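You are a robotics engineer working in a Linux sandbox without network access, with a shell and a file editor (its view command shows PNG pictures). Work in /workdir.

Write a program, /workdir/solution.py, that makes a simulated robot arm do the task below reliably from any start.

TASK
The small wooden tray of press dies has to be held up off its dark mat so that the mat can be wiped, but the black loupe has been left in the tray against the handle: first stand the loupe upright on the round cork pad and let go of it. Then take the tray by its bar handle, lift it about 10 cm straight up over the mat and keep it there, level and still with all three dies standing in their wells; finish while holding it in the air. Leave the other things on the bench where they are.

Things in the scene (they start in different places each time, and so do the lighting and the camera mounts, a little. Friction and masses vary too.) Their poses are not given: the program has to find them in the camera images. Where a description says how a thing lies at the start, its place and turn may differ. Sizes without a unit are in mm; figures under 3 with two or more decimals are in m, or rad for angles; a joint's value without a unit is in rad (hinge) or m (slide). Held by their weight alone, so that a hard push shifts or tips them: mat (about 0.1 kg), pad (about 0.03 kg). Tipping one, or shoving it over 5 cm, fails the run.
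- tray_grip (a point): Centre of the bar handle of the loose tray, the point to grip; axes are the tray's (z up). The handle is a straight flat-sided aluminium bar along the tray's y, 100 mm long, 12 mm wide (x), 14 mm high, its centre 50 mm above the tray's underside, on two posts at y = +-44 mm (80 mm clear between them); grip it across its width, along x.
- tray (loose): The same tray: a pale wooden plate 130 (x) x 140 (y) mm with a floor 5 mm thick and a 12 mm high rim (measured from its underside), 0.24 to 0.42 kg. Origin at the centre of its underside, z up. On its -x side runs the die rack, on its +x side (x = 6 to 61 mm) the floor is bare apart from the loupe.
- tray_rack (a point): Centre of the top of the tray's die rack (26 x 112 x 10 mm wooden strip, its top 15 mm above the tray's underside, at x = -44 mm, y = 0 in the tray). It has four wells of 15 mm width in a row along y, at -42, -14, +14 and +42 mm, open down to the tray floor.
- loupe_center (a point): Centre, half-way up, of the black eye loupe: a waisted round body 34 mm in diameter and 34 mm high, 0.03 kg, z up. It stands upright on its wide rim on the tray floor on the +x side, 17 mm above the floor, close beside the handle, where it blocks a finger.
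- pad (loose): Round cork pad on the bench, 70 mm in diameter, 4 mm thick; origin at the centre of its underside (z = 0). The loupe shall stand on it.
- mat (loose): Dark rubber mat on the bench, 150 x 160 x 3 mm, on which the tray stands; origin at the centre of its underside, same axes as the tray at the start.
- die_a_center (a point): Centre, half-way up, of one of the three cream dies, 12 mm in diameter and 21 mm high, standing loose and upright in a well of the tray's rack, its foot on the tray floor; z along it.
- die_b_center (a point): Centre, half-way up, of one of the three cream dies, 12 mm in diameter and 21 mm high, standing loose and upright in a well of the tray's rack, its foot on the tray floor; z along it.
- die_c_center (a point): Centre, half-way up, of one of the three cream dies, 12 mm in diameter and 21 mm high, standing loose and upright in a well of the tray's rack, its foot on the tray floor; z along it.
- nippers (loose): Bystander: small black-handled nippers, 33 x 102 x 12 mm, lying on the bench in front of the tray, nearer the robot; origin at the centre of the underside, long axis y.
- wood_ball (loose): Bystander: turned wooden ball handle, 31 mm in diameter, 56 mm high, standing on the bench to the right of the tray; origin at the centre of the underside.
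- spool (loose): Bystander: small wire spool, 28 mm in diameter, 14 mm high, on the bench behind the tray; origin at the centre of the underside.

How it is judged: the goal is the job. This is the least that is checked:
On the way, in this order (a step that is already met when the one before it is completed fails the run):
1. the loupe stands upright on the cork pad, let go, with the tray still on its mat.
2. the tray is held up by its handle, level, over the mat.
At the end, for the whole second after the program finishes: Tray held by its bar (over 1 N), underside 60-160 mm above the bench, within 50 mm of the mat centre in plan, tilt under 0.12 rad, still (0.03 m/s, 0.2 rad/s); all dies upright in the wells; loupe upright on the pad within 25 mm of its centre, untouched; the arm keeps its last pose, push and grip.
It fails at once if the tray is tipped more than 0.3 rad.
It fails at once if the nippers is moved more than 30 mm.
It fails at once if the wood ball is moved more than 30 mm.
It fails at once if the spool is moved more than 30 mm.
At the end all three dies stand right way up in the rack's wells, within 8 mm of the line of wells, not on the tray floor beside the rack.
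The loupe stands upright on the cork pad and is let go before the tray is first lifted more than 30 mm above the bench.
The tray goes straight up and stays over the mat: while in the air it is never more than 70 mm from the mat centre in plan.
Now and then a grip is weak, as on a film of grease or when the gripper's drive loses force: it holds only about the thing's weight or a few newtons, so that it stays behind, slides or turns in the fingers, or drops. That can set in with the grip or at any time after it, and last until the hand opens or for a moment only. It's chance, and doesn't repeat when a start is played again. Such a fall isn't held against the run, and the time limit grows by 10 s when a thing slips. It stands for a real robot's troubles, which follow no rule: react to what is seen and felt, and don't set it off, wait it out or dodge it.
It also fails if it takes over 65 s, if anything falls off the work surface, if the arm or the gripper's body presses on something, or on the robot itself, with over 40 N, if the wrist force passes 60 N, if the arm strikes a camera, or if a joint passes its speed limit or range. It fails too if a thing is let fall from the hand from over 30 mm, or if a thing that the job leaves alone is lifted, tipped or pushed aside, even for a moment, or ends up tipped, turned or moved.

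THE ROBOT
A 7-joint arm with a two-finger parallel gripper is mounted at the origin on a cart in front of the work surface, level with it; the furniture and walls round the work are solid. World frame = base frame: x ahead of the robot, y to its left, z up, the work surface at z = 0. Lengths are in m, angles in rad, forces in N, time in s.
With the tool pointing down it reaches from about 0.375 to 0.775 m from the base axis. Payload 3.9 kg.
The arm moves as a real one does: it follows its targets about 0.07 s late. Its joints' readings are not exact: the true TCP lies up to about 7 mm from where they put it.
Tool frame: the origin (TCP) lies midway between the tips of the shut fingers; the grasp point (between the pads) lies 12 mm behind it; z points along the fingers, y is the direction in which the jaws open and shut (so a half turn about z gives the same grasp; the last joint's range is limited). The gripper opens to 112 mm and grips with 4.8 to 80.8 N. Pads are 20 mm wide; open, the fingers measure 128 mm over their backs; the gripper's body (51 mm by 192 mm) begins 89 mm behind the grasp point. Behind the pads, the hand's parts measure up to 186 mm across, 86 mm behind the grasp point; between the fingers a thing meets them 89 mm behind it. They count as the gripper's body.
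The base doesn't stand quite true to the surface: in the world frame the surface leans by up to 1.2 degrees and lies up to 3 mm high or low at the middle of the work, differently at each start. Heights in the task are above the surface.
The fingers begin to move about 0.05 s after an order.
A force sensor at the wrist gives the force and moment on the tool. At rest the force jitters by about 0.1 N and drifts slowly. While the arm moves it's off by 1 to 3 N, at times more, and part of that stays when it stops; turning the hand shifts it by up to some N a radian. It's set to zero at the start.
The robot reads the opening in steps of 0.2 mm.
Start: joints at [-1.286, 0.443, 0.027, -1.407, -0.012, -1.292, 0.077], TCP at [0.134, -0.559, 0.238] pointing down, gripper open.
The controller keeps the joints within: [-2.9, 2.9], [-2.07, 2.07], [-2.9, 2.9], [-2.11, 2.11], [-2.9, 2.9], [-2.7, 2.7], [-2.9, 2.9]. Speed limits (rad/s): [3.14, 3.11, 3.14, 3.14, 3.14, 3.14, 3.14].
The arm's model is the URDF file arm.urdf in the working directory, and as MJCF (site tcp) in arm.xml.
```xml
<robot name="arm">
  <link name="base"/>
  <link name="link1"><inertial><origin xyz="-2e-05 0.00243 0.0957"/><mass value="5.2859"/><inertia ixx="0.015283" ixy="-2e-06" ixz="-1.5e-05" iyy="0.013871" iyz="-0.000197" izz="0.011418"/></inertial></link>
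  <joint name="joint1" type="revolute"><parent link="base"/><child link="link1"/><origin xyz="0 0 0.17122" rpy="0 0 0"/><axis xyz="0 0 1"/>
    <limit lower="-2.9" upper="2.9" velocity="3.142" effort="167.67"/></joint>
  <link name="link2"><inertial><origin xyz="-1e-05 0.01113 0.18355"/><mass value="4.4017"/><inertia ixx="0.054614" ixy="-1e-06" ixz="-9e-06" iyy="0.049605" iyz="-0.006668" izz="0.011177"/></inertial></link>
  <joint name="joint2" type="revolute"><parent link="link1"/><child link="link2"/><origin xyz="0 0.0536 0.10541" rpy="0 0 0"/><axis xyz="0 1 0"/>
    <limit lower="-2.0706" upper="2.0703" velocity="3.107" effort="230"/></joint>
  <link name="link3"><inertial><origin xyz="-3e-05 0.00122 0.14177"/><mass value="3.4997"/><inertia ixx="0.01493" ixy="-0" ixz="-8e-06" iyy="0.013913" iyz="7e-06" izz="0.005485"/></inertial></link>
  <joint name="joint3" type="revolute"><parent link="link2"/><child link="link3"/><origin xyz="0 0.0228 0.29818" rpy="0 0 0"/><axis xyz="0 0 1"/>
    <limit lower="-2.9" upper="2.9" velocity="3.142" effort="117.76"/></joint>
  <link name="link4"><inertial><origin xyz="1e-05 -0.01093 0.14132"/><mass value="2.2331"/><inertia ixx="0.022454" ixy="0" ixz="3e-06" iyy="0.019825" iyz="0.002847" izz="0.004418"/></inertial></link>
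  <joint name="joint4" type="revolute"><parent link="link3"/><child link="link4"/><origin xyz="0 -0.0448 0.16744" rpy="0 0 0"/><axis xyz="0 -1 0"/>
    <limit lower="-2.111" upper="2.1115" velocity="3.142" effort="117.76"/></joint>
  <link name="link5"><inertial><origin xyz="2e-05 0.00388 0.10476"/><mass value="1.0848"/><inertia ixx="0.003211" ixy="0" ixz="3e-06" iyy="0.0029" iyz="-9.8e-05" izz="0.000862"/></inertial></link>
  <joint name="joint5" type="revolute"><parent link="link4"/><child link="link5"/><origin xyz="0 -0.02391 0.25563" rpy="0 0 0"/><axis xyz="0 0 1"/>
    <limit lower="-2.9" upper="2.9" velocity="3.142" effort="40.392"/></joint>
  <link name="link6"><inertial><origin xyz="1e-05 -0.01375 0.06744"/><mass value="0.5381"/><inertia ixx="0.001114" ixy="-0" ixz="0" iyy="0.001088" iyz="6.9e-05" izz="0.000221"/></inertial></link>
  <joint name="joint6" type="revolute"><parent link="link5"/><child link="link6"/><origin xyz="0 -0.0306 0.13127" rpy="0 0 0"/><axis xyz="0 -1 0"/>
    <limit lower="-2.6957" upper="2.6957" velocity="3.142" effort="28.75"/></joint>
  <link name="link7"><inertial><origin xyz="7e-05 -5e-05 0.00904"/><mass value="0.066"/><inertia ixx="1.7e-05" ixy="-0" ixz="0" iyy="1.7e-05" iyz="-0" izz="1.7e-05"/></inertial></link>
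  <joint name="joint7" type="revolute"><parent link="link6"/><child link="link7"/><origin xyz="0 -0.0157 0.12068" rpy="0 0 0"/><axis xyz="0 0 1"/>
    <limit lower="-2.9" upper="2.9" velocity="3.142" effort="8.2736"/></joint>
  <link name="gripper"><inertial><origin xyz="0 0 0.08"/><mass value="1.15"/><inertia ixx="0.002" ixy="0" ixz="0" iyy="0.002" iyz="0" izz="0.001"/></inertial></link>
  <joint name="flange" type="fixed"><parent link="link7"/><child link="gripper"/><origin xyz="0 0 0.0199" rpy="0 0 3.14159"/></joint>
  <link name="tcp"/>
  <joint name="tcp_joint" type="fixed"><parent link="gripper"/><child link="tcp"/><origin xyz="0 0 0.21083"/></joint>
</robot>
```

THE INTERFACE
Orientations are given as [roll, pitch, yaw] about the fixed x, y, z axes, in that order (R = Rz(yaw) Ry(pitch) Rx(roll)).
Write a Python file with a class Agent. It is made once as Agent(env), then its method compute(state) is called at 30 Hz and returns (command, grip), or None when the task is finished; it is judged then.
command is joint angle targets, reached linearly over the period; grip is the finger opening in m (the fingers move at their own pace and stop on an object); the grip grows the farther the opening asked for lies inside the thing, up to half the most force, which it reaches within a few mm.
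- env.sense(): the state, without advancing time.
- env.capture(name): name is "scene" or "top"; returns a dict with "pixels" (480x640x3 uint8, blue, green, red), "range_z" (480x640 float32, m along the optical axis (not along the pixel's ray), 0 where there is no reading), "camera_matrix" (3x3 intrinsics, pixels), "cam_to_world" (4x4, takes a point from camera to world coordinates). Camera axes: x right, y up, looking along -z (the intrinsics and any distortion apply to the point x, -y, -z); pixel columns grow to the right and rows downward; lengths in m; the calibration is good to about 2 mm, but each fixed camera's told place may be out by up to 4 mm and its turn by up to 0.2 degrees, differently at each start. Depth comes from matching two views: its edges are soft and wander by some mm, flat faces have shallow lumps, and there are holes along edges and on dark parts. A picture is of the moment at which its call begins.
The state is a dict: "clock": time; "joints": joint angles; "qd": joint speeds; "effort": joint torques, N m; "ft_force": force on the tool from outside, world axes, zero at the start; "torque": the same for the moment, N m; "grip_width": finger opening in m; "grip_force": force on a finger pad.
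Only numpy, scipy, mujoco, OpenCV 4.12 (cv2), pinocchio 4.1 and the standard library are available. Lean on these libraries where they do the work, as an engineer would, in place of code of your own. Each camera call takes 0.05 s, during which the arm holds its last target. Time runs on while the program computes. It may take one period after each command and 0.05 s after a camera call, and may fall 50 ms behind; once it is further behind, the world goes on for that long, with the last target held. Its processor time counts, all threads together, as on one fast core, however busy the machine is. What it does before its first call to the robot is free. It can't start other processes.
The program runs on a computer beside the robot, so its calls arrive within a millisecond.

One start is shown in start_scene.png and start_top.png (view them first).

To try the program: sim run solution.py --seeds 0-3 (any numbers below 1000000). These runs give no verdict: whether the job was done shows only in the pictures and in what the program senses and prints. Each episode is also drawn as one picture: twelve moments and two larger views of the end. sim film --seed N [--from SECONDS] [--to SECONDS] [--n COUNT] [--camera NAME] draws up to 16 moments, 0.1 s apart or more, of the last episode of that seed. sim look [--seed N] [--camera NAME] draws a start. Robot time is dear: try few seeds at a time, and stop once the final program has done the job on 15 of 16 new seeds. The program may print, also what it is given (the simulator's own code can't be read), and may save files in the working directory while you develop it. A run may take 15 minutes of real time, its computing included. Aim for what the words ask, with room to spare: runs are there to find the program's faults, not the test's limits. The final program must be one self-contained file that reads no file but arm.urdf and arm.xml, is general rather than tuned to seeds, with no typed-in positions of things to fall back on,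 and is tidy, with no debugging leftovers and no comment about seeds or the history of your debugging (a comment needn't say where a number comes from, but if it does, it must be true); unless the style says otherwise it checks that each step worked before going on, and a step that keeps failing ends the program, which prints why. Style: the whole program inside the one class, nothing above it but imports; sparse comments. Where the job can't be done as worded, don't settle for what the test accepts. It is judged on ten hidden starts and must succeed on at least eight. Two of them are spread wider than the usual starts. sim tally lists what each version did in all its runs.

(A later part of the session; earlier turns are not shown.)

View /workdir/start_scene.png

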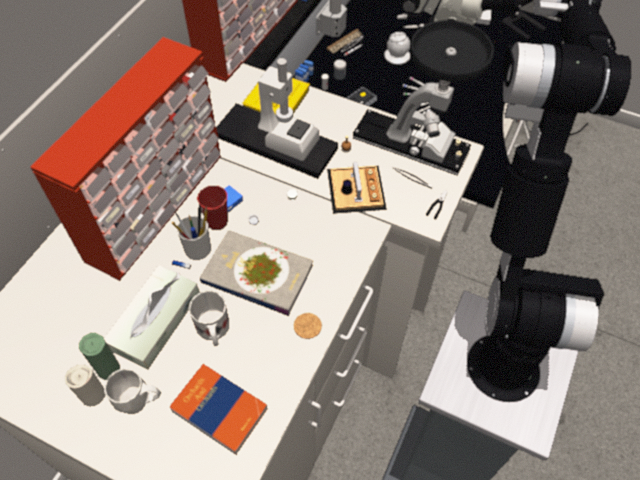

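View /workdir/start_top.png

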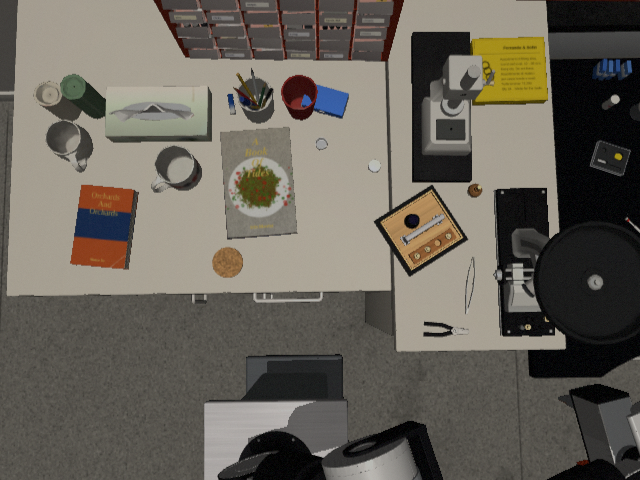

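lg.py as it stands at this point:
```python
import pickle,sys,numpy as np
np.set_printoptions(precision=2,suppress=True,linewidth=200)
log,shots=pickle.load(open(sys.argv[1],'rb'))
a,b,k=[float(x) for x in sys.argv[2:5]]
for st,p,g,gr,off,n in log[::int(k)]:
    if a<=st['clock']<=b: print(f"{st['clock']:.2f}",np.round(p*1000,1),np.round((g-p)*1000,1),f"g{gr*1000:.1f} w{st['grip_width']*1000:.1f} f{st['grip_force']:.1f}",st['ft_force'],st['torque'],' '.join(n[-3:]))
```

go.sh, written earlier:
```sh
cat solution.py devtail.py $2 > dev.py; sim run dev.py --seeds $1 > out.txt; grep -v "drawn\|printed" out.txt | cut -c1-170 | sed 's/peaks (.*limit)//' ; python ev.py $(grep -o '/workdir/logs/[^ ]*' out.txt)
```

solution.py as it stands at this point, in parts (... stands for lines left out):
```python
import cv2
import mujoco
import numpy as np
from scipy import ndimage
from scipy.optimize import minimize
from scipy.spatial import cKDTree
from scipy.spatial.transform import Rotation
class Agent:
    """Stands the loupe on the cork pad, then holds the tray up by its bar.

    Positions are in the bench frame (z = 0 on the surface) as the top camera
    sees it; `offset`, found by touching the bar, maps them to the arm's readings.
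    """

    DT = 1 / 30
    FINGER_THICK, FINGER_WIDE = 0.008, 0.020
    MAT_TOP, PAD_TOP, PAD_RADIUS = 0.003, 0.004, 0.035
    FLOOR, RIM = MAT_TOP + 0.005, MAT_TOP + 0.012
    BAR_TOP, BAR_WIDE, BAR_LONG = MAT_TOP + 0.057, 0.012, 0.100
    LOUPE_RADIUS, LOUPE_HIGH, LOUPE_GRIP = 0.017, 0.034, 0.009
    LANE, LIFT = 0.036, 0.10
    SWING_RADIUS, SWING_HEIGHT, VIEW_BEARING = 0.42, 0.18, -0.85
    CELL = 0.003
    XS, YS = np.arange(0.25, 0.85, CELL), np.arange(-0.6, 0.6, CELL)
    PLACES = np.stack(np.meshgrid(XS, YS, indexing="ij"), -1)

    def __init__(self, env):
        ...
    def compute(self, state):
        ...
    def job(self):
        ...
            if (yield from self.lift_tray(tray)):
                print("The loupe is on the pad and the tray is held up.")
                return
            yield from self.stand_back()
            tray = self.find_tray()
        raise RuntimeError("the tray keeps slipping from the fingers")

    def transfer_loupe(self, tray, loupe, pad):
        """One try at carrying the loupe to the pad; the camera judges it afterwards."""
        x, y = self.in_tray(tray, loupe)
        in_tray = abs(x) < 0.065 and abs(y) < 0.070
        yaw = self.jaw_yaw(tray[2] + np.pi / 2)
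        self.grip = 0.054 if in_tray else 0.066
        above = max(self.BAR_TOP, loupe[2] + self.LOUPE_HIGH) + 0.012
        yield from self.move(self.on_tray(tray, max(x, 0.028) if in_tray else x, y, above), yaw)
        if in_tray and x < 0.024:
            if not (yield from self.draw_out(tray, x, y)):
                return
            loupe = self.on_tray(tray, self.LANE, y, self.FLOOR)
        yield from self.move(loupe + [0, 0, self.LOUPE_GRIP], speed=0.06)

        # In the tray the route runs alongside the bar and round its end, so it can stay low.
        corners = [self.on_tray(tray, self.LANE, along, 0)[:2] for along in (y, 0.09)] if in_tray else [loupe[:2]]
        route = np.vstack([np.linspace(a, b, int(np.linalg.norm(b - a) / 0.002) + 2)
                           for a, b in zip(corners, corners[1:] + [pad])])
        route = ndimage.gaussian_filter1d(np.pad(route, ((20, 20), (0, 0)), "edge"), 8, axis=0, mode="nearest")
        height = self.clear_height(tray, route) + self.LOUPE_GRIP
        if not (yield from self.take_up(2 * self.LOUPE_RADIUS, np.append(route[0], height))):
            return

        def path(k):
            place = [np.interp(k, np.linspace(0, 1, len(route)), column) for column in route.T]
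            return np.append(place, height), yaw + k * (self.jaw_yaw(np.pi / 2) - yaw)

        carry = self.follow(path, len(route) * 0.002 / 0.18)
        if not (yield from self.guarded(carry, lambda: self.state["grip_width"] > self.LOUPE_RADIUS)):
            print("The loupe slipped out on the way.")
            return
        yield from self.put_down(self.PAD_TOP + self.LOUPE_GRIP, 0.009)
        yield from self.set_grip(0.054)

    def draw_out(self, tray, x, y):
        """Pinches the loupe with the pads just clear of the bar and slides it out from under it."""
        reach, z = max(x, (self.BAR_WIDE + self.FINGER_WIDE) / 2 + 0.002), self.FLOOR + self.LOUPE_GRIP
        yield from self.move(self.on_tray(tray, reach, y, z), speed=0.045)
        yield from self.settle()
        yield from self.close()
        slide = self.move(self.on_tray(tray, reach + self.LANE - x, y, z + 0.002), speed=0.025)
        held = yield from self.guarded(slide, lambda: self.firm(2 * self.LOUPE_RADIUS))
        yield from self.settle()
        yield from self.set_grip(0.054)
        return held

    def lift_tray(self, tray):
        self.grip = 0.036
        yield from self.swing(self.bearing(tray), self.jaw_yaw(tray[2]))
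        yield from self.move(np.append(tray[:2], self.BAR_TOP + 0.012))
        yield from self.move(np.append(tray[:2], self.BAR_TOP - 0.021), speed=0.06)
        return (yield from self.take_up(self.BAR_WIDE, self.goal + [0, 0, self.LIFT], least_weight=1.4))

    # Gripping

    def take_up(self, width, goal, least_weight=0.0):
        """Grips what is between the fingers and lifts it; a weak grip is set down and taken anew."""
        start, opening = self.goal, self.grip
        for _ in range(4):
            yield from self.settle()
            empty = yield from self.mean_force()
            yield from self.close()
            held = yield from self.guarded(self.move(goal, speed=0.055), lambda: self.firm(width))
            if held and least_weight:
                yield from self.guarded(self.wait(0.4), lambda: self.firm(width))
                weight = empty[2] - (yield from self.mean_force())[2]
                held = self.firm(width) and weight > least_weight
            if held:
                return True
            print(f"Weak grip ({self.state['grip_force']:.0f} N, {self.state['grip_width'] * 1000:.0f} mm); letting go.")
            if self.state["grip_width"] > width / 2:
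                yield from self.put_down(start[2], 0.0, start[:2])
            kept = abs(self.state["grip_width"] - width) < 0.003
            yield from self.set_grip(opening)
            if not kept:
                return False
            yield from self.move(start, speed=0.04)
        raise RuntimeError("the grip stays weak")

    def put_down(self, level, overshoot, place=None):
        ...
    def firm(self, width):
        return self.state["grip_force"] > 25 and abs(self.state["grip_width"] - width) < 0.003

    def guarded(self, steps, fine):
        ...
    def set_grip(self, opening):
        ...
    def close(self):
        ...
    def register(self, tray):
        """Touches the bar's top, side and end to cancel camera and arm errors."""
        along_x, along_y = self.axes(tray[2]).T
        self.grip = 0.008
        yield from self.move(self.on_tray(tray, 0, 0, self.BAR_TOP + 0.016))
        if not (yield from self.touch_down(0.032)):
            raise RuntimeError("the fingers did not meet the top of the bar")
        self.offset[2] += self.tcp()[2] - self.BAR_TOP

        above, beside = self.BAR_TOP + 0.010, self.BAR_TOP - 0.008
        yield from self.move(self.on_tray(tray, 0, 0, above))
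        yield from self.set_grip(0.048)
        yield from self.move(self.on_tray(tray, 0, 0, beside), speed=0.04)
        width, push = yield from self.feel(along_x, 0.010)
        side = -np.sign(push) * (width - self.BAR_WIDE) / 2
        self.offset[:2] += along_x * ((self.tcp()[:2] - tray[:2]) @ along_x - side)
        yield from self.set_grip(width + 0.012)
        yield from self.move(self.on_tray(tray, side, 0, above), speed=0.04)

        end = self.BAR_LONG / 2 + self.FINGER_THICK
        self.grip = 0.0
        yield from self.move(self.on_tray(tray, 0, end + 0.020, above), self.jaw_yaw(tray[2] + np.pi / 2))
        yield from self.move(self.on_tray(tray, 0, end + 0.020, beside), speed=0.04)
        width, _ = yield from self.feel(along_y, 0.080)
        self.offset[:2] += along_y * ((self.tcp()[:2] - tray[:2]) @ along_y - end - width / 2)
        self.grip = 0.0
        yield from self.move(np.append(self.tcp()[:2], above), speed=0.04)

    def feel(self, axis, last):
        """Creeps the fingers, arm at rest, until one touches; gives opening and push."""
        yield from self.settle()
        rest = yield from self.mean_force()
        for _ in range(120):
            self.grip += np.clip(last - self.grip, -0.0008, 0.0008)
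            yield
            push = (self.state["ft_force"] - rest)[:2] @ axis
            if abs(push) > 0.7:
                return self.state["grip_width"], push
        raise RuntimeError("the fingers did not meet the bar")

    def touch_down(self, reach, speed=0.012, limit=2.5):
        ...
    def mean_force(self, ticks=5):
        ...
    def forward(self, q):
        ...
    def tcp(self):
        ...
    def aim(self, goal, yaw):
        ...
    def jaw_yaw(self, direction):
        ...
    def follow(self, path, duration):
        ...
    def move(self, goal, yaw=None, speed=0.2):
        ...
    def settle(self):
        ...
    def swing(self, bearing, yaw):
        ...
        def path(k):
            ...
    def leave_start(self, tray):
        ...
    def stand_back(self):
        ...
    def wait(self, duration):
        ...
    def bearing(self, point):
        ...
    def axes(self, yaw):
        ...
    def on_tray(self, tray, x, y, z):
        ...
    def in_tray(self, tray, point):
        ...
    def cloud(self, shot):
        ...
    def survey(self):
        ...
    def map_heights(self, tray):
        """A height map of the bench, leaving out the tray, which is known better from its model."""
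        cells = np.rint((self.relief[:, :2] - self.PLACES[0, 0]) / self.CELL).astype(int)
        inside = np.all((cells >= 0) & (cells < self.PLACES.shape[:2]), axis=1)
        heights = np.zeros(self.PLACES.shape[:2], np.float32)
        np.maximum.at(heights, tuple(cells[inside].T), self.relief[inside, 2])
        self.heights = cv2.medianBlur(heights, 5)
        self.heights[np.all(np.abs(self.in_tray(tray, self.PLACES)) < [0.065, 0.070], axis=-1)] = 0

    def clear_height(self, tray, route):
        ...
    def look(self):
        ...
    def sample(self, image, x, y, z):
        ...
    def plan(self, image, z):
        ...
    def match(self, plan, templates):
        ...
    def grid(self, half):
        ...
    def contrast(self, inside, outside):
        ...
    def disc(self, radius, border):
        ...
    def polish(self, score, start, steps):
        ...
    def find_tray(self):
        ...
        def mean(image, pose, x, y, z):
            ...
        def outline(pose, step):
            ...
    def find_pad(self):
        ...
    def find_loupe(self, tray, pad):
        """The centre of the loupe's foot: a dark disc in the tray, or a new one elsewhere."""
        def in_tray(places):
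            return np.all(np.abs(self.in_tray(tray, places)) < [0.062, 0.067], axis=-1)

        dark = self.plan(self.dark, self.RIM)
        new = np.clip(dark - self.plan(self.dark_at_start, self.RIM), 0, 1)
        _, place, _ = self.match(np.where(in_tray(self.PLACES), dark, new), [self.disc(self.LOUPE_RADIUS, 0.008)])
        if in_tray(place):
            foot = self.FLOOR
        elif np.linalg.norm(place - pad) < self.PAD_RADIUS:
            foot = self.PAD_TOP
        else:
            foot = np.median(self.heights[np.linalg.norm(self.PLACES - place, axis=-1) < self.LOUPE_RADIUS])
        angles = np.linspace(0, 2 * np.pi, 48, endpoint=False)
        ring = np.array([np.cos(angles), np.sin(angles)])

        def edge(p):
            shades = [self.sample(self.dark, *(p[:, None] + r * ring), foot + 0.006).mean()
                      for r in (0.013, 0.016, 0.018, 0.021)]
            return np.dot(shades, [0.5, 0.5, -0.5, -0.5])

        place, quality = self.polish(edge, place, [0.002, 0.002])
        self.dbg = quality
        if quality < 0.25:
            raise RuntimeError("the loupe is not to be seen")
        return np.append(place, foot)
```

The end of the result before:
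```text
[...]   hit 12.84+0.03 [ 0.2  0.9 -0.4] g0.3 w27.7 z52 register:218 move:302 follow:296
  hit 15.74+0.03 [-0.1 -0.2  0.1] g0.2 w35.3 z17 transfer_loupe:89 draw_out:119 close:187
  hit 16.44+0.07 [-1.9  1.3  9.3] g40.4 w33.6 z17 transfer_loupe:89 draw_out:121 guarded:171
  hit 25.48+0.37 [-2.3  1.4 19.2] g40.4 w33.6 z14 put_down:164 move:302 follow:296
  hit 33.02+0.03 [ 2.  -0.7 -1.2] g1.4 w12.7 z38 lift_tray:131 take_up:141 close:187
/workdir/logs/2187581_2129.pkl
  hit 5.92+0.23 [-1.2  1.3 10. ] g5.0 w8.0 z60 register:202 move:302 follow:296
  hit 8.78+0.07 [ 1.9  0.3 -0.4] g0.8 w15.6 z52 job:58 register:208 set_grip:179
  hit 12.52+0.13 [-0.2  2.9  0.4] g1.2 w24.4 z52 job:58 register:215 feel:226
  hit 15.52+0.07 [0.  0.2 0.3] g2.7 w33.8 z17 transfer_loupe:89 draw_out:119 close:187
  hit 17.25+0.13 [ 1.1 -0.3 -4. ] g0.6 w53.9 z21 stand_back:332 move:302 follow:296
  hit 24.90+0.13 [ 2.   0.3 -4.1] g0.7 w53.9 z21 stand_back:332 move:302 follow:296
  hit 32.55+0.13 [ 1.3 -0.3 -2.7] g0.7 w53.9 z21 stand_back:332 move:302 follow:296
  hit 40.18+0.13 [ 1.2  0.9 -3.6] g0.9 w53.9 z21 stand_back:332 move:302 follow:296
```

```bash
cd /workdir; python lg.py logs/2187581_2129.pkl 15.3 16.0 1 | cut -c1-130; echo; python lg.py logs/2187481_2125.pkl 15.3 16.5 2 | cut -c1-150; echo; python lg.py logs/2187465_2130.pkl 8.7 9.1 1 | cut -c1-150
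```

```text
15.32 [ 570.6 -248.1   16.9] [ 0.  -0.   0.1] g39.0 w44.3 f0.0 [-0.14  3.54  0.03] [0.12 0.   0.02] transfer_loupe:89 draw_out:119
15.35 [ 570.6 -248.1   16.9] [-0.  -0.   0.1] g37.5 w42.6 f0.0 [-0.03  3.47 -0.06] [0.12 0.   0.01] transfer_loupe:89 draw_out:119
15.38 [ 570.6 -248.1   16.9] [ 0.  -0.   0.1] g36.0 w41.2 f0.0 [-0.19  3.49  0.04] [ 0.12 -0.    0.01] transfer_loupe:89 draw_out:
15.42 [ 570.6 -248.1   16.9] [ 0.  -0.   0.1] g34.5 w39.8 f0.0 [-0.12  3.52  0.02] [0.11 0.01 0.01] transfer_loupe:89 draw_out:119
15.45 [ 570.6 -248.1   16.9] [ 0.  -0.   0.1] g33.0 w38.1 f0.0 [-0.03  3.55 -0.05] [ 0.11 -0.    0.02] transfer_loupe:89 draw_out:
15.48 [ 570.6 -248.1   16.9] [ 0.  -0.   0.1] g31.5 w36.7 f0.0 [-0.09  3.5  -0.05] [0.12 0.   0.02] transfer_loupe:89 draw_out:119
15.52 [ 570.6 -248.1   16.9] [ 0.  -0.   0.1] g30.0 w35.3 f0.1 [-0.15  3.53 -0.05] [0.1  0.01 0.02] transfer_loupe:89 draw_out:119
15.55 [ 570.6 -248.1   16.9] [ 0.  -0.   0.1] g28.5 w33.8 f2.7 [-0.18  3.72  0.21] [0.14 0.02 0.  ] transfer_loupe:89 draw_out:119
15.58 [ 570.6 -248.1   16.9] [-0.  -0.   0.1] g27.0 w32.8 f40.1 [-0.05  3.33  0.34] [ 0.09 -0.    0.02] transfer_loupe:89 draw_out
15.62 [ 570.6 -248.1   16.9] [-0.  -0.   0.1] g25.5 w32.6 f40.0 [-0.09  3.23  0.41] [0.08 0.01 0.02] transfer_loupe:89 draw_out:11
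15.65 [ 570.6 -248.1   16.9] [-0.  -0.   0.1] g24.0 w32.6 f40.0 [-0.16  3.38  0.28] [ 0.08 -0.    0.02] transfer_loupe:89 draw_out
15.68 [ 570.6 -248.1   16.9] [-0.  -0.   0.1] g22.5 w32.6 f40.0 [-0.23  3.27  0.43] [0.07 0.01 0.02] transfer_loupe:89 draw_out:11
15.72 [ 570.6 -248.1   16.9] [-0.  -0.   0.1] g21.0 w32.6 f40.0 [-0.15  3.27  0.29] [0.07 0.01 0.01] transfer_loupe:89 draw_out:11
15.75 [ 570.7 -248.1   16.9] [-0.1 -0.   0.1] g19.5 w28.7 f0.0 [-0.75  4.43 -0.06] [0.16 0.01 0.  ] transfer_loupe:89 draw_out:119
15.78 [ 570.7 -248.2   16.9] [-0.1  0.1  0.1] g18.0 w25.2 f0.0 [-0.4   3.48 -0.08] [0.08 0.02 0.01] transfer_loupe:89 draw_out:119
15.82 [ 570.7 -248.1   16.9] [-0.1 -0.   0.1] g16.5 w22.8 f0.0 [ 0.04  3.86 -0.38] [ 0.13 -0.02  0.02] transfer_loupe:89 draw_out:
15.85 [ 570.7 -248.2   16.9] [-0.1  0.   0.1] g15.0 w20.7 f0.0 [-0.06  3.19 -0.18] [ 0.08 -0.01  0.01] transfer_loupe:89 draw_out:
15.88 [ 570.7 -248.1   16.9] [-0.1  0.   0.1] g13.5 w18.9 f0.0 [-0.1   3.71 -0.44] [ 0.13 -0.    0.01] transfer_loupe:89 draw_out:
15.92 [ 570.7 -248.2   16.9] [-0.1  0.   0.1] g12.0 w17.4 f0.0 [-0.1   3.28 -0.17] [ 0.09 -0.    0.01] transfer_loupe:89 draw_out:
15.95 [ 570.7 -248.2   16.9] [-0.1  0.   0.1] g10.5 w15.8 f0.0 [-0.19  3.58 -0.23] [0.12 0.   0.02] transfer_loupe:89 draw_out:119
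15.98 [ 570.7 -248.2   16.9] [-0.1  0.   0.1] g9.0 w14.3 f0.0 [-0.42  3.47 -0.21] [0.11 0.01 0.02] transfer_loupe:89 draw_out:119 

15.35 [ 492.3 -217.3   16.9] [0.  0.  0.1] g27.0 w33.6 f40.4 [1.37 0.43 0.97] [0.01 0.02 0.01] transfer_loupe:89 draw_out:119 close:187
15.42 [ 492.3 -217.3   16.9] [0.  0.  0.1] g24.0 w33.6 f40.4 [1.44 0.36 1.03] [0.01 0.03 0.01] transfer_loupe:89 draw_out:119 close:187
15.48 [ 492.3 -217.3   16.9] [0.  0.  0.1] g21.0 w33.6 f40.4 [1.43 0.44 0.94] [0.01 0.02 0.  ] transfer_loupe:89 draw_out:119 close:187
15.55 [ 492.3 -217.3   16.9] [0.  0.  0.1] g21.0 w34.0 f9.5 [1.61 0.59 1.03] [ 0.05 -0.02  0.01] draw_out:119 close:188 wait:339
15.62 [ 492.3 -217.3   16.9] [0.  0.  0.1] g21.0 w34.2 f1.8 [1.53 0.55 0.58] [ 0.02 -0.    0.01] draw_out:119 close:188 wait:339
15.68 [ 492.3 -217.3   16.9] [0.  0.  0.1] g21.0 w34.2 f1.5 [1.73 0.58 0.6 ] [0.03 0.   0.01] draw_out:119 close:188 wait:339
15.75 [ 492.3 -217.3   16.9] [ 0.  -0.   0.1] g21.0 w34.2 f1.5 [1.68 0.43 0.59] [ 0.02 -0.    0.  ] transfer_loupe:89 draw_out:122 settle:307
15.82 [ 492.3 -217.3   16.9] [ 0.  -0.   0.1] g54.0 w34.2 f1.5 [1.65 0.44 0.6 ] [0.02 0.   0.01] transfer_loupe:89 draw_out:123 set_grip:179
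15.88 [ 492.3 -217.3   16.9] [ 0.  -0.   0.1] g54.0 w37.1 f0.0 [1.58 0.41 0.6 ] [0.01 0.01 0.01] transfer_loupe:89 draw_out:123 set_grip:179
15.95 [ 492.3 -217.3   16.9] [ 0.  -0.   0.1] g54.0 w43.9 f0.0 [1.64 0.42 0.58] [0.01 0.01 0.  ] transfer_loupe:89 draw_out:123 set_grip:179
16.02 [ 492.3 -217.3   16.9] [0.  0.  0.2] g54.0 w51.0 f0.0 [1.6  0.48 0.57] [0.01 0.01 0.  ] stand_back:332 move:302 follow:296
16.08 [ 492.3 -217.3   16.9] [0.  0.  1.6] g54.0 w53.3 f0.0 [1.49 0.53 0.59] [0.01 0.01 0.01] stand_back:332 move:302 follow:296
16.15 [ 492.3 -217.3   16.9] [0.  0.  6.1] g54.0 w53.9 f0.0 [1.51 0.48 0.6 ] [0.02 0.02 0.01] stand_back:332 move:302 follow:296
16.22 [ 491.3 -217.    17.3] [ 1.  -0.3 13.8] g54.0 w53.9 f0.0 [ 1.9  0.4 -1. ] [-0.01 -0.03  0.01] stand_back:332 move:302 follow:296
16.28 [ 488.4 -216.2   21.6] [ 3.9 -1.1 21. ] g54.0 w53.9 f0.6 [ 2.58 -0.27 -2.67] [-0.04 -0.14  0.01] stand_back:332 move:302 follow:296
16.35 [ 487.6 -216.3   31.6] [ 4.7 -0.9 24.7] g54.0 w53.9 f0.0 [ 2.66 -0.28 -0.03] [ 0.01 -0.02  0.02] stand_back:332 move:302 follow:296
16.42 [ 487.9 -216.9   45.1] [ 4.4 -0.3 25.6] g54.0 w53.9 f0.0 [0.43 1.82 0.06] [0.01 0.   0.  ] stand_back:332 move:302 follow:296
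16.48 [ 488.4 -217.6   60.1] [ 3.9  0.4 24.3] g54.0 w53.9 f0.0 [ 0.17 -0.15  0.56] [0.02 0.   0.01] stand_back:332 move:302 follow:296

8.71 [ 523.1 -260.6   51.7] [ 0.3 -0.2  0.3] g14.4 w17.2 f0.0 [-0.41 -0.37  0.18] [ 0.02 -0.01 -0.01] job:58 register:205 feel:226
8.74 [ 523.1 -260.6   51.7] [ 0.3 -0.2  0.3] g13.6 w16.4 f0.0 [-0.43 -0.22  0.21] [ 0.02 -0.02 -0.  ] job:58 register:205 feel:226
8.78 [ 523.2 -260.6   51.7] [ 0.3 -0.2  0.3] g12.8 w15.6 f0.0 [-0.42 -0.24  0.18] [ 0.02  0.01 -0.  ] job:58 register:205 feel:226
8.81 [ 523.3 -260.6   51.7] [ 0.1 -0.2  0.3] g12.0 w14.8 f0.0 [-0.18 -0.36  0.47] [ 0.02 -0.01 -0.  ] job:58 register:205 feel:226
8.84 [ 523.4 -260.7   51.7] [ 0.1 -0.1  0.3] g11.2 w13.9 f0.0 [-0.42 -0.21  0.15] [ 0.02 -0.01 -0.01] job:58 register:205 feel:226
8.88 [ 523.4 -260.7   51.7] [ 0.1 -0.1  0.3] g10.4 w13.1 f0.0 [-0.5  -0.26  0.19] [ 0.02 -0.02 -0.01] job:58 register:205 feel:226
8.91 [ 523.6 -260.7   51.6] [-0.2 -0.1  0.4] g24.3 w12.3 f2.0 [-4.69  0.97  2.19] [0.32 0.88 0.  ] job:58 register:208 set_grip:179
8.94 [ 523.5 -260.7   51.6] [-0.  -0.1  0.4] g24.3 w11.7 f26.4 [-4.56  3.67  9.14] [0.9  0.92 0.12] job:58 register:208 set_grip:179
8.97 [ 523.5 -260.7   51.6] [-0.  -0.1  0.4] g24.3 w12.1 f3.4 [-3.57  3.44  5.69] [0.79 0.62 0.02] job:58 register:208 set_grip:179
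9.01 [ 523.4 -260.9   51.5] [0.  0.1 0.5] g24.3 w14.3 f0.0 [-2.28  0.15 -0.04] [ 0.07  0.13 -0.01] job:58 register:208 set_grip:179
9.04 [ 523.5 -261.    51.5] [-0.   0.2  0.5] g24.3 w17.4 f0.0 [-0.79 -0.31 -0.26] [ 0.04 -0.01 -0.01] job:58 register:208 set_grip:179
9.07 [ 523.5 -261.1   51.5] [-0.   0.3  0.5] g24.3 w20.7 f0.0 [-0.18 -0.7   0.39] [ 0.02 -0.05 -0.01] job:58 register:208 set_grip:179
```

```bash
cd /workdir; python - <<'E'
s=open('solution.py').read()
def R(a,b):
    global s
    assert a in s,a
    s=s.replace(a,b)
a=s.index("    def transfer_loupe");b=s.index("    def lift_tray")
s=s[:a]+'''    def transfer_loupe(self, tray, loupe, pad):
        """One try at carrying the loupe to the pad; the camera judges it afterwards."""
        x, y = self.in_tray(tray, loupe)
        yaw = self.jaw_yaw(tray[2] + np.pi / 2)
        if self.over_tray(tray, loupe):
            if x < self.LOUPE_RADIUS - self.BAR_WIDE / 2:
                x = yield from self.push_out(tray, x, y)
            self.grip = self.LOUPE_OPENING
            yield from self.move(self.on_tray(tray, max(x, 0.028), y, self.BAR_TOP + 0.012), yaw)
            if x < self.CLOSEST:
                if not (yield from self.draw_out(tray, x, y)):
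                    return
                x = self.LANE
            loupe = self.on_tray(tray, x, y, self.FLOOR)
            # Running alongside the bar and round its end lets the loupe travel low.
            corners = [self.on_tray(tray, self.LANE, along, 0)[:2] for along in (y, 0.09)]
        else:
            self.grip = self.LOUPE_OPENING + 0.012
            yield from self.move(loupe + [0, 0, 0.07], yaw)
            corners = [loupe[:2]]
        yield from self.move(loupe + [0, 0, self.LOUPE_GRIP], speed=0.06)

        route = self.route(corners + [pad])
        height = self.clear_height(tray, route) + self.LOUPE_GRIP
        stops = [np.append(route[0], z) for z in (self.goal[2] + 0.002, height)]
        if not (yield from self.take_up(2 * self.LOUPE_RADIUS, stops)):
            return

        def path(k):
            place = [np.interp(k, np.linspace(0, 1, len(route)), column) for column in route.T]
            return np.append(place, height), yaw + k * (self.jaw_yaw(np.pi / 2) - yaw)

        carry = self.follow(path, len(route) * self.CELL / 0.18)
        if not (yield from self.guarded(carry, lambda: self.state["grip_width"] > self.LOUPE_RADIUS)):
            print("The loupe slipped out on the way.")
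            return
        yield from self.put_down(self.PAD_TOP + self.LOUPE_GRIP, 0.009)
        yield from self.set_grip(self.LOUPE_OPENING)

    def push_out(self, tray, x, y):
        """Straddles the bar and pushes the loupe from the rack's side until the finger meets the bar."""
        if x < -0.010:
            raise RuntimeError("no room for a finger between the loupe and the dies")
        middle, face = 0.018, max(x - self.LOUPE_RADIUS - 0.006, -0.028)
        above = self.on_tray(tray, middle, y, self.BAR_TOP + 0.012)
        self.grip = 2 * (middle - face)
        yield from self.move(above, self.jaw_yaw(tray[2]))
        yield from self.move(self.on_tray(tray, middle, y, self.RIM + 0.008), speed=0.05)
        width, push = yield from self.feel(self.axes(tray[2])[:, 0], 2 * middle + self.BAR_WIDE - 0.006)
        yield from self.set_grip(width + 0.016)
        yield from self.move(above, speed=0.06)
        if not push:
            raise RuntimeError("the finger did not reach the bar")
        return self.LOUPE_RADIUS - self.BAR_WIDE / 2

    def draw_out(self, tray, x, y):
        """Grips the loupe with the pads just clear of the bar and slides it out from under it."""
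        z = self.FLOOR + self.LOUPE_GRIP
        out = self.on_tray(tray, self.CLOSEST + self.LANE - x, y, z + 0.002)
        yield from self.move(self.on_tray(tray, self.CLOSEST, y, z), speed=0.045)
        held = yield from self.take_up(2 * self.LOUPE_RADIUS, [out])
        yield from self.move(out)
        yield from self.set_grip(self.LOUPE_OPENING)
        return held

    def route(self, corners):
        points = np.vstack([np.linspace(a, b, int(np.linalg.norm(b - a) / self.CELL) + 2)
                            for a, b in zip(corners, corners[1:])])
        return ndimage.gaussian_filter1d(np.pad(points, ((14, 14), (0, 0)), "edge"), 5, axis=0, mode="nearest")

'''+s[b:]
a=s.index("    def take_up");b=s.index("    def firm")
s=s[:a]+'''    def take_up(self, width, stops, least_weight=None):
        """Grips and moves through the stops; a weak grip is set down, opened and taken anew."""
        level, opening = self.goal[2], self.grip

        def lift():
            for stop in stops:
                yield from self.move(stop, speed=0.055)
            if least_weight:
                yield from self.wait(0.4)

        for _ in range(4):
            yield from self.settle()
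            empty = yield from self.mean_force()
            yield from self.close()
            held = yield from self.guarded(lift(), lambda: self.firm(width))
            if held and least_weight:
                weight = empty[2] - (yield from self.mean_force())[2]
                held = self.firm(width) and weight > least_weight
            if held:
                return True
            print(f"Weak grip ({self.state['grip_force']:.0f} N at {self.state['grip_width'] * 1000:.0f} mm).")
            if self.state["grip_width"] > width / 2:
                yield from self.put_down(level, 0.0)
            kept = abs(self.state["grip_width"] - width) < 0.003
            yield from self.set_grip(opening)
            if not kept:
                return False
            yield from self.move(np.append(self.goal[:2], level), speed=0.04)
        raise RuntimeError("the grip stays weak")

    def put_down(self, level, overshoot):
        """Lowers to `level`, feeling for the last part as the thing may have slid in the fingers."""
        yield from self.move(np.append(self.goal[:2], min(self.goal[2], level + 0.022)))
        if (yield from self.touch_down(self.goal[2] - level + overshoot)):
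            yield from self.move(self.goal + [0, 0, 0.001])

'''+s[b:]
R("self.goal + [0, 0, self.LIFT], least","[self.goal + [0, 0, self.LIFT]], least")
R("LANE, LIFT = 0.036, 0.10","LOUPE_OPENING, LIFT = 0.054, 0.10\n    CLOSEST, LANE = 0.018, 0.036  # tray x: nearest the pads come to the bar; where the loupe rises freely")
R("self.feel(along_x, 0.010)","self.feel(along_x, self.BAR_WIDE + 0.001)")
R('''        width, _ = yield from self.feel(along_y, 0.080)
''','''        width, push = yield from self.feel(along_y, 0.080)
        if not push:
            raise RuntimeError("the finger did not meet the end of the bar")
''')
R('''        for _ in range(120):
            self.grip +=''','''        for _ in range(int(abs(last - self.grip) / 0.0008) + 8):
            self.grip +=''')
R('''        raise RuntimeError("the fingers did not meet the bar")''','''        return self.state["grip_width"], 0.0''')
R("gives opening and push.","gives opening and push (0 if none).")
R('''        def in_tray(places):
            return np.all(np.abs(self.in_tray(tray, places)) < [0.062, 0.067], axis=-1)

''','')
R("        _, place, _ = self.match(np.where(in_tray(self.PLACES), dark, new), [self.disc(self.LOUPE_RADIUS, 0.008)])\n        if in_tray(place):","        candidates = np.where(self.over_tray(tray, self.PLACES), dark, new)\n        _, place, _ = self.match(candidates, [self.disc(self.LOUPE_RADIUS, 0.008)])\n        if self.over_tray(tray, place):")
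R("np.all(np.abs(self.in_tray(tray, self.PLACES)) < [0.065, 0.070], axis=-1)","self.over_tray(tray, self.PLACES)")
R("    # Vision\n",'''    def over_tray(self, tray, point):
        return np.all(np.abs(self.in_tray(tray, point)) < [0.063, 0.068], axis=-1)

    # Vision
''')
R("    FINGER_THICK, FINGER_WIDE = 0.008, 0.020","    FINGER_THICK = 0.008")
R("LOUPE_RADIUS, LOUPE_HIGH, LOUPE_GRIP = 0.017, 0.034, 0.009","LOUPE_RADIUS, LOUPE_GRIP = 0.017, 0.009")
open('solution.py','w').write(s)
E
bash go.sh 56,12,39,54
```

```text
seed 56: ran (41.81 s, 0.57 s of it while the program computed)
  : {'wrist_N': 20.21, 'joint_speed': 0.64}
    t=0.0 tray [ 0.5524 -0.2478  0.1296] loupe [ 6.  -2.8] 8 pad [0.439 0.123] l-p [ 119.7 -372.8] q 0.53
    carry 0.043
    t=33.3 tray [ 0.5523 -0.2486  0.1249] loupe [-62.4 383.1] 4 pad [0.439 0.123] l-p [3.7 0.7] q 0.75
    The loupe is on the pad and the tray is held up.
    /workdir/logs/2189191_2263.pkl offset [ 0.9  8.3 -3.6]
seed 12: ran (42.99 s, 0.53 s of it while the program computed)
  : {'wrist_N': 15.01, 'joint_speed': 0.66}
    t=0.0 tray [ 0.4877 -0.1719 -0.2579] loupe [ 5.3 -1.4] 8 pad [0.508 0.255] l-p [ -15.6 -429.6] q 0.49
    carry 0.045
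    t=34.3 tray [ 0.4874 -0.1727 -0.2636] loupe [-85.6 418.8] 4 pad [0.508 0.255] l-p [ 5.9 -1.1] q 0.73
    The loupe is on the pad and the tray is held up.
    /workdir/logs/2189193_2261.pkl offset [ 0.7  1.8 -3.6]
seed 39: ran (48.65 s, 0.48 s of it while the program computed)
  : {'wrist_N': 13.59, 'joint_speed': 0.65}
    t=0.0 tray [ 0.5066 -0.2134 -0.1547] loupe [ 8.5 -7.2] 8 pad [0.535 0.228] l-p [ -21.1 -449.8] q 0.5
    Weak grip (2 N at 34 mm).
    Weak grip (23 N at 34 mm).
    carry 0.049
    t=37.8 tray [ 0.5066 -0.2142 -0.1546] loupe [-34.1 443. ] 4 pad [0.535 0.228] l-p [6.1 0.8] q 0.73
    Weak grip (20 N at 12 mm).
    The loupe is on the pad and the tray is held up.
    /workdir/logs/2189293_2264.pkl offset [ 0.4  6.3 -0. ]
seed 54: ran (34.98 s, 0.38 s of it while the program computed)
  : {'wrist_N': 14.14, 'joint_speed': 0.65}
    t=0.0 tray [ 0.6023 -0.3315 -0.398 ] loupe [34.8 14. ] 8 pad [0.502 0.216] l-p [ 137.8 -548. ] q 0.49
    carry 0.047
    t=25.7 tray [ 0.6025 -0.3321 -0.3979] loupe [-300.6  468.9] 4 pad [0.502 0.216] l-p [5.  0.7] q 0.78
    The loupe is on the pad and the tray is held up.
    /workdir/logs/2189153_2265.pkl offset [-1.8  7.7 -2.3]
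4 run
/workdir/logs/2189191_2263.pkl
  hit 5.99+0.23 [-1.1  1.5 10.3] g5.0 w8.0 z60 register:232 move:334 follow:328
  hit 8.86+0.07 [ 1.7  0.8 -0.4] g0.7 w14.8 z52 job:59 register:238 set_grip:209
  hit 12.62+0.10 [-0.6  3.   0.4] g1.2 w24.4 z52 register:250 move:334 follow:328
  hit 16.26+0.03 [-0.1 -0.  -0.1] g0.1 w57.4 z23 transfer_loupe:87 push_out:129 feel:258
  hit 16.66+0.07 [-4.  -0.4  3.5] g1.8 w47.1 z23 transfer_loupe:87 push_out:130 set_grip:209
  hit 21.12+0.03 [ 0. -0. -0.] g0.2 w35.3 z17 draw_out:141 take_up:173 close:217
  hit 21.69+0.03 [-0.9  0.7  6.8] g40.4 w33.6 z17 draw_out:141 take_up:174 guarded:201
  hit 30.26+0.37 [-2.4  1.5 21.2] g40.4 w33.6 z14 put_down:194 move:334 follow:328
  hit 37.61+0.03 [ 2.6  0.1 -1.1] g1.1 w12.7 z38 lift_tray:156 take_up:173 close:217
/workdir/logs/2189193_2261.pkl
  hit 5.81+0.23 [-1.7  1.5 11.9] g4.9 w8.0 z60 job:59 register:227 touch_down:270
  hit 8.74+0.23 [ 0.6 -0.1 -0.3] g0.4 w13.5 z52 job:59 register:235 feel:258
  hit 13.14+0.03 [ 0.5  2.8 -0.1] g1.1 w36.5 z52 register:250 move:334 follow:328
  hit 13.21+0.03 [ 0.3  0.6 -0.1] g0.1 w37.3 z52 register:250 move:334 follow:328
  hit 16.88+0.03 [-0.1  0.   0.1] g0.1 w54.7 z23 transfer_loupe:87 push_out:129 feel:258
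  hit 17.24+0.07 [-3.5  0.9  2.8] g1.8 w45.3 z22 transfer_loupe:87 push_out:130 set_grip:209
  hit 22.27+0.03 [-0.8  0.7  5.4] g40.4 w33.6 z17 draw_out:141 take_up:174 guarded:201
  hit 30.98+0.37 [-1.8 -0.1 15.2] g40.4 w33.6 z13 put_down:194 move:334 follow:328
  hit 38.76+0.07 [ 1.3 -0.6 -0.3] g0.6 w12.7 z38 lift_tray:156 take_up:173 close:217
/workdir/logs/2189293_2264.pkl
  hit 5.47+0.20 [-0.5  0.7  8.5] g4.2 w8.0 z60 register:232 move:334 follow:328
  hit 8.50+0.13 [-0.5  0.1  0.2] g0.3 w13.1 z52 job:59 register:235 feel:258
  hit 12.40+0.07 [0.2 2.5 0.1] g0.9 w27.7 z52 job:59 register:245 feel:258
  hit 12.50+0.03 [-0.2  0.9  0.1] g0.1 w28.5 z52 register:250 move:334 follow:328
  hit 16.23+0.07 [-3.4  0.   2.6] g1.4 w46.9 z23 transfer_loupe:87 push_out:130 set_grip:209
  hit 21.57+0.07 [ 0.1  0.  -0. ] g1.6 w34.2 z17 draw_out:141 take_up:184 set_grip:209
  hit 23.83+0.07 [-0.2  0.1 -0.2] g2.6 w34.2 z17 draw_out:141 take_up:184 set_grip:209
  hit 34.60+0.37 [-2.  -0.2 14.3] g40.4 w33.6 z14 put_down:194 move:334 follow:328
  hit 43.08+0.07 [-0.5  0.1 -1.7] g20.0 w11.9 z39 lift_tray:156 take_up:184 set_grip:209
  weak 20.97+0.60 [ 0.1  0.4 -0.1] g5.3 w34.2 z17 take_up:173 close:218 wait:371
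  weak 23.47+0.37 [ 1.1 -0.6  0.5] g3.3 w34.2 z18 put_down:192 move:334 follow:328
  weak 42.45+0.63 [-0.6  0.1 -1.8] g28.2 w11.9 z39 take_up:173 close:218 wait:371
/workdir/logs/2189153_2265.pkl
  hit 6.06+0.23 [-0.6  1.5  9.4] g4.5 w8.0 z60 register:232 move:334 follow:328
  hit 8.79+0.07 [-2.8  1.1  2.6] g1.6 w20.3 z52 job:59 register:238 set_grip:209
  hit 12.76+0.03 [1.  1.7 0.1] g0.9 w27.7 z52 register:250 move:334 follow:328
  hit 12.82+0.03 [0.8 0.6 0.6] g0.3 w28.5 z52 register:250 move:334 follow:328
  hit 22.52+0.37 [-2.4  1.1 14.8] g40.4 w33.6 z20 put_down:194 move:334 follow:328
  hit 30.77+0.03 [ 0.  -0.3 -0.1] g1.6 w12.7 z38 lift_tray:156 take_up:173 close:217
  weak 17.59+0.07 [-0.   0.2 -0.1] g5.3 w34.2 z57 job:62 transfer_loupe:114 guarded:201
```

```bash
cd /workdir; python - <<'E'
s=open('solution.py').read()
def R(a,b):
    global s
    assert a in s,a
    s=s.replace(a,b)
R('self.state["grip_force"] > 25','self.state["grip_force"] > 35')
a=s.index("        if not (yield from self.take_up(2 * self.LOUPE_RADIUS, stops))");b=s.index("    def push_out")
s=s[:a]+'''        if (yield from self.take_up(2 * self.LOUPE_RADIUS, stops)) and (yield from self.carry(route)):
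            yield from self.put_down(self.PAD_TOP + self.LOUPE_GRIP, 0.009)
            yield from self.set_grip(self.LOUPE_OPENING)

    def carry(self, route):
        """Carries the loupe along the route, going higher if it may have slid down in the fingers."""
        height, yaw = self.goal[2], self.yaw
        extra, slipped = 0.0, False

        def path(k):
            place = [np.interp(k, np.linspace(0, 1, len(route)), column) for column in route.T]
            return np.append(place, height + extra), yaw + k * (self.jaw_yaw(np.pi / 2) - yaw)

        for _ in self.follow(path, len(route) * self.CELL / 0.18):
            yield
            if self.state["grip_width"] < self.LOUPE_RADIUS:
                print("The loupe slipped out on the way.")
                self.grip = self.LOUPE_RADIUS
                return False
            if not self.firm(2 * self.LOUPE_RADIUS):
                slipped = True
            elif slipped:
                extra = min(extra + 0.002, 0.016)
        return True

'''+s[b:]
R("                self.grip = self.LOUPE_RADIUS\n","")
open('solution.py','w').write(s)
E
cat > inj.py <<'E'
_B2=Agent
class Agent(_B2):
    n=0;m=0;k=0
    def compute(s,st):
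        names=' '.join(s.log[-1][5]) if s.log else ''
        st=dict(st); drop=False
        if 'carry' in names and s.n<12 and (s.n or s.goal[1]>YDROP(s)): s.n+=1; drop=True
        if 'lift_tray' in names and 'guarded' in names and s.m==0 and s.goal[2]>.11: s.m=1; st['grip_force']=20.
        elif s.m==1 and 'guarded' in names and 'lift_tray' in names and s.goal[2]<.07 and s.goal[2]>.055: s.m=2
        r=super().compute(st)
        if s.m==2 and s.k<4: s.k+=1; drop=True
        if r is not None and drop: return r[0], st['grip_width']+.002 if (s.n<6 or s.m) else 0.0
        return r
def YDROP(s): return 0.0 if s.offset[0]>0 else -0.13
E
bash go.sh 1,4,5 inj.py
```

```text
seed 1: ran (53.82 s, 0.75 s of it while the program computed)
  : {'wrist_N': 26.77, 'joint_speed': 0.64}
    t=0.0 tray [ 0.5036 -0.1696  0.3582] loupe [28.6 -2.4] 8 pad [0.454 0.147] l-p [  77.2 -308.8] q 0.72
    carry 0.042
    The loupe slipped out on the way.
    t=21.1 tray [ 0.5035 -0.1706  0.3543] loupe [ 52.4 218.4] 1 pad [0.454 0.147] l-p [ 22.9 -94.6] q 0.82
    The loupe is not on the pad yet; fetching it again.
    carry 0.032
    t=33.1 tray [ 0.5035 -0.1706  0.3533] loupe [ 65.  314.9] 4 pad [0.454 0.147] l-p [1.5 0.4] q 0.71
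    Weak grip (20 N at 12 mm).
    Weak grip (0 N at 12 mm).
    The loupe is on the pad and the tray is held up.
    /workdir/logs/2190616_2368.pkl offset [ 3.5 -0.2  0.5]
seed 4: ran (45.76 s, 0.57 s of it while the program computed)
  : {'wrist_N': 22.12, 'joint_speed': 0.65}
    t=0.0 tray [ 0.5255 -0.2809 -0.2962] loupe [36.  13.1] 8 pad [0.556 0.255] l-p [   7.8 -533.8] q 0.75
    carry 0.048
    t=24.0 tray [ 0.5252 -0.2812 -0.2934] loupe [-115.3  525.6] 4 pad [0.556 0.255] l-p [10.9  0.3] q 0.72
    Weak grip (20 N at 12 mm).
    Weak grip (0 N at 12 mm).
    The loupe is on the pad and the tray is held up.
    /workdir/logs/2190514_2369.pkl offset [7.  3.7 3. ]
seed 5: ran (44.44 s, 0.39 s of it while the program computed)
  : {'wrist_N': 26.32, 'joint_speed': 0.64}
    t=0.0 tray [ 0.5257 -0.1873 -0.1725] loupe [31.3  0.5] 8 pad [0.493 0.174] l-p [  63.6 -366.2] q 0.7
    carry 0.05
    t=23.1 tray [ 0.5254 -0.188  -0.1733] loupe [-85.5 353.4] 4 pad [0.493 0.174] l-p [9.2 0.8] q 0.73
    Weak grip (20 N at 12 mm).
    Weak grip (0 N at 12 mm).
    The loupe is on the pad and the tray is held up.
    /workdir/logs/2190542_2366.pkl offset [2.2 4.8 1.6]
3 run
/workdir/logs/2190616_2368.pkl
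  hit 5.72+0.23 [-1.3  1.8 14. ] g6.9 w8.0 z60 job:59 register:237 touch_down:280
  hit 8.42+0.10 [ 1.9  2.2 -0.6] g1.0 w18.7 z52 job:59 register:245 feel:268
  hit 12.98+0.07 [-1.3  3.7  0.9] g1.7 w43.7 z52 job:59 register:255 feel:268
  hit 13.08+0.03 [-0.9  1.2  0.2] g0.5 w44.5 z52 register:260 move:344 follow:338
  hit 15.85+0.03 [ 0.1 -0.1  0.1] g0.1 w35.3 z17 transfer_loupe:106 take_up:183 close:227
  hit 18.42+0.03 [ 0.5 -0.9  0.1] g4.2 w34.2 z51 job:62 transfer_loupe:106 carry:120
  hit 25.43+0.03 [-0.1  0.3  0.2] g0.1 w35.3 z10 transfer_loupe:106 take_up:183 close:227
  hit 30.00+0.37 [-2.1  0.7 19.5] g40.4 w33.6 z13 put_down:204 move:344 follow:338
  hit 37.13+0.03 [ 2.6  1.  -1.2] g1.4 w12.7 z38 lift_tray:166 take_up:183 close:227
  hit 43.40+0.03 [-1.  -0.5 -5.3] g40.4 w11.7 z42 lift_tray:166 take_up:184 guarded:211
  hit 44.33+0.80 [-3.   2.9 28.3] g14.2 w0.4 z60 put_down:204 move:344 follow:338
  weak 38.67+0.03 [-0.2  0.4  0.2] g20.0 w11.7 z105 put_down:202 move:344 follow:338
/workdir/logs/2190514_2369.pkl
  hit 5.36+0.20 [-1.   2.2 12.5] g6.2 w8.0 z60 register:242 move:344 follow:338
  hit 7.92+0.07 [ 2.1 -0.3 -0.8] g0.9 w22.8 z52 job:59 register:248 set_grip:219
  hit 11.89+0.07 [0.7 2.7 0.7] g1.3 w29.3 z52 job:59 register:255 feel:268
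  hit 11.99+0.03 [0.6 0.9 0.5] g0.3 w30.1 z52 register:260 move:344 follow:338
  hit 17.99+0.03 [ 0.6  0.1 -1. ] g4.2 w34.2 z57 job:62 transfer_loupe:106 carry:120
  hit 18.09+0.03 [ 1.6 -2.5  1.4] g0.1 w36.1 z57 job:62 transfer_loupe:106 carry:120
  hit 18.16+0.03 [1.5 0.5 0.3] g0.1 w36.5 z57 job:62 transfer_loupe:106 carry:120
  hit 20.79+0.37 [-1.6  0.5 17.9] g40.4 w33.2 z31 put_down:204 move:344 follow:338
  hit 28.51+0.03 [-0.2  0.  -0.1] g1.3 w12.7 z38 lift_tray:166 take_up:183 close:227
  hit 34.71+0.20 [-0.9  0.9 -6.2] g40.4 w11.7 z43 lift_tray:166 take_up:184 guarded:211
  hit 35.74+0.43 [-1.3  3.1 23.7] g11.6 w0.4 z60 put_down:204 move:344 follow:338
  hit 41.56+0.03 [ 2.9 -1.2 -1.3] g1.1 w12.7 z38 lift_tray:166 take_up:183 close:227
  weak 30.04+0.03 [-0.2 -0.8  0.8] g20.0 w11.7 z105 put_down:202 move:344 follow:338
/workdir/logs/2190542_2366.pkl
  hit 5.34+0.20 [-0.9  0.9  8.6] g4.5 w8.0 z60 register:242 move:344 follow:338
  hit 8.18+0.07 [ 1.5  0.1 -0.5] g0.9 w14.8 z52 job:59 register:248 set_grip:219
  hit 12.18+0.03 [0.6 2.4 0.3] g1.0 w30.1 z52 register:260 move:344 follow:338
  hit 17.94+0.03 [ 0.1 -1.2 -1.2] g4.2 w34.2 z59 job:62 transfer_loupe:106 carry:120
  hit 20.07+0.37 [-2.2  0.5 19. ] g40.4 w32.8 z33 put_down:204 move:344 follow:338
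  hit 27.59+0.03 [ 1.7 -0.6 -0.7] g1.3 w12.7 z38 lift_tray:166 take_up:183 close:227
  hit 33.89+0.03 [-1.3  0.1 -4.9] g40.4 w11.7 z43 lift_tray:166 take_up:184 guarded:211
  hit 34.79+0.80 [-4.1  3.2 27.8] g13.9 w0.4 z60 put_down:204 move:344 follow:338
  weak 29.12+0.03 [ 0.2  0.1 -0.7] g20.0 w11.7 z105 put_down:202 move:344 follow:338
```

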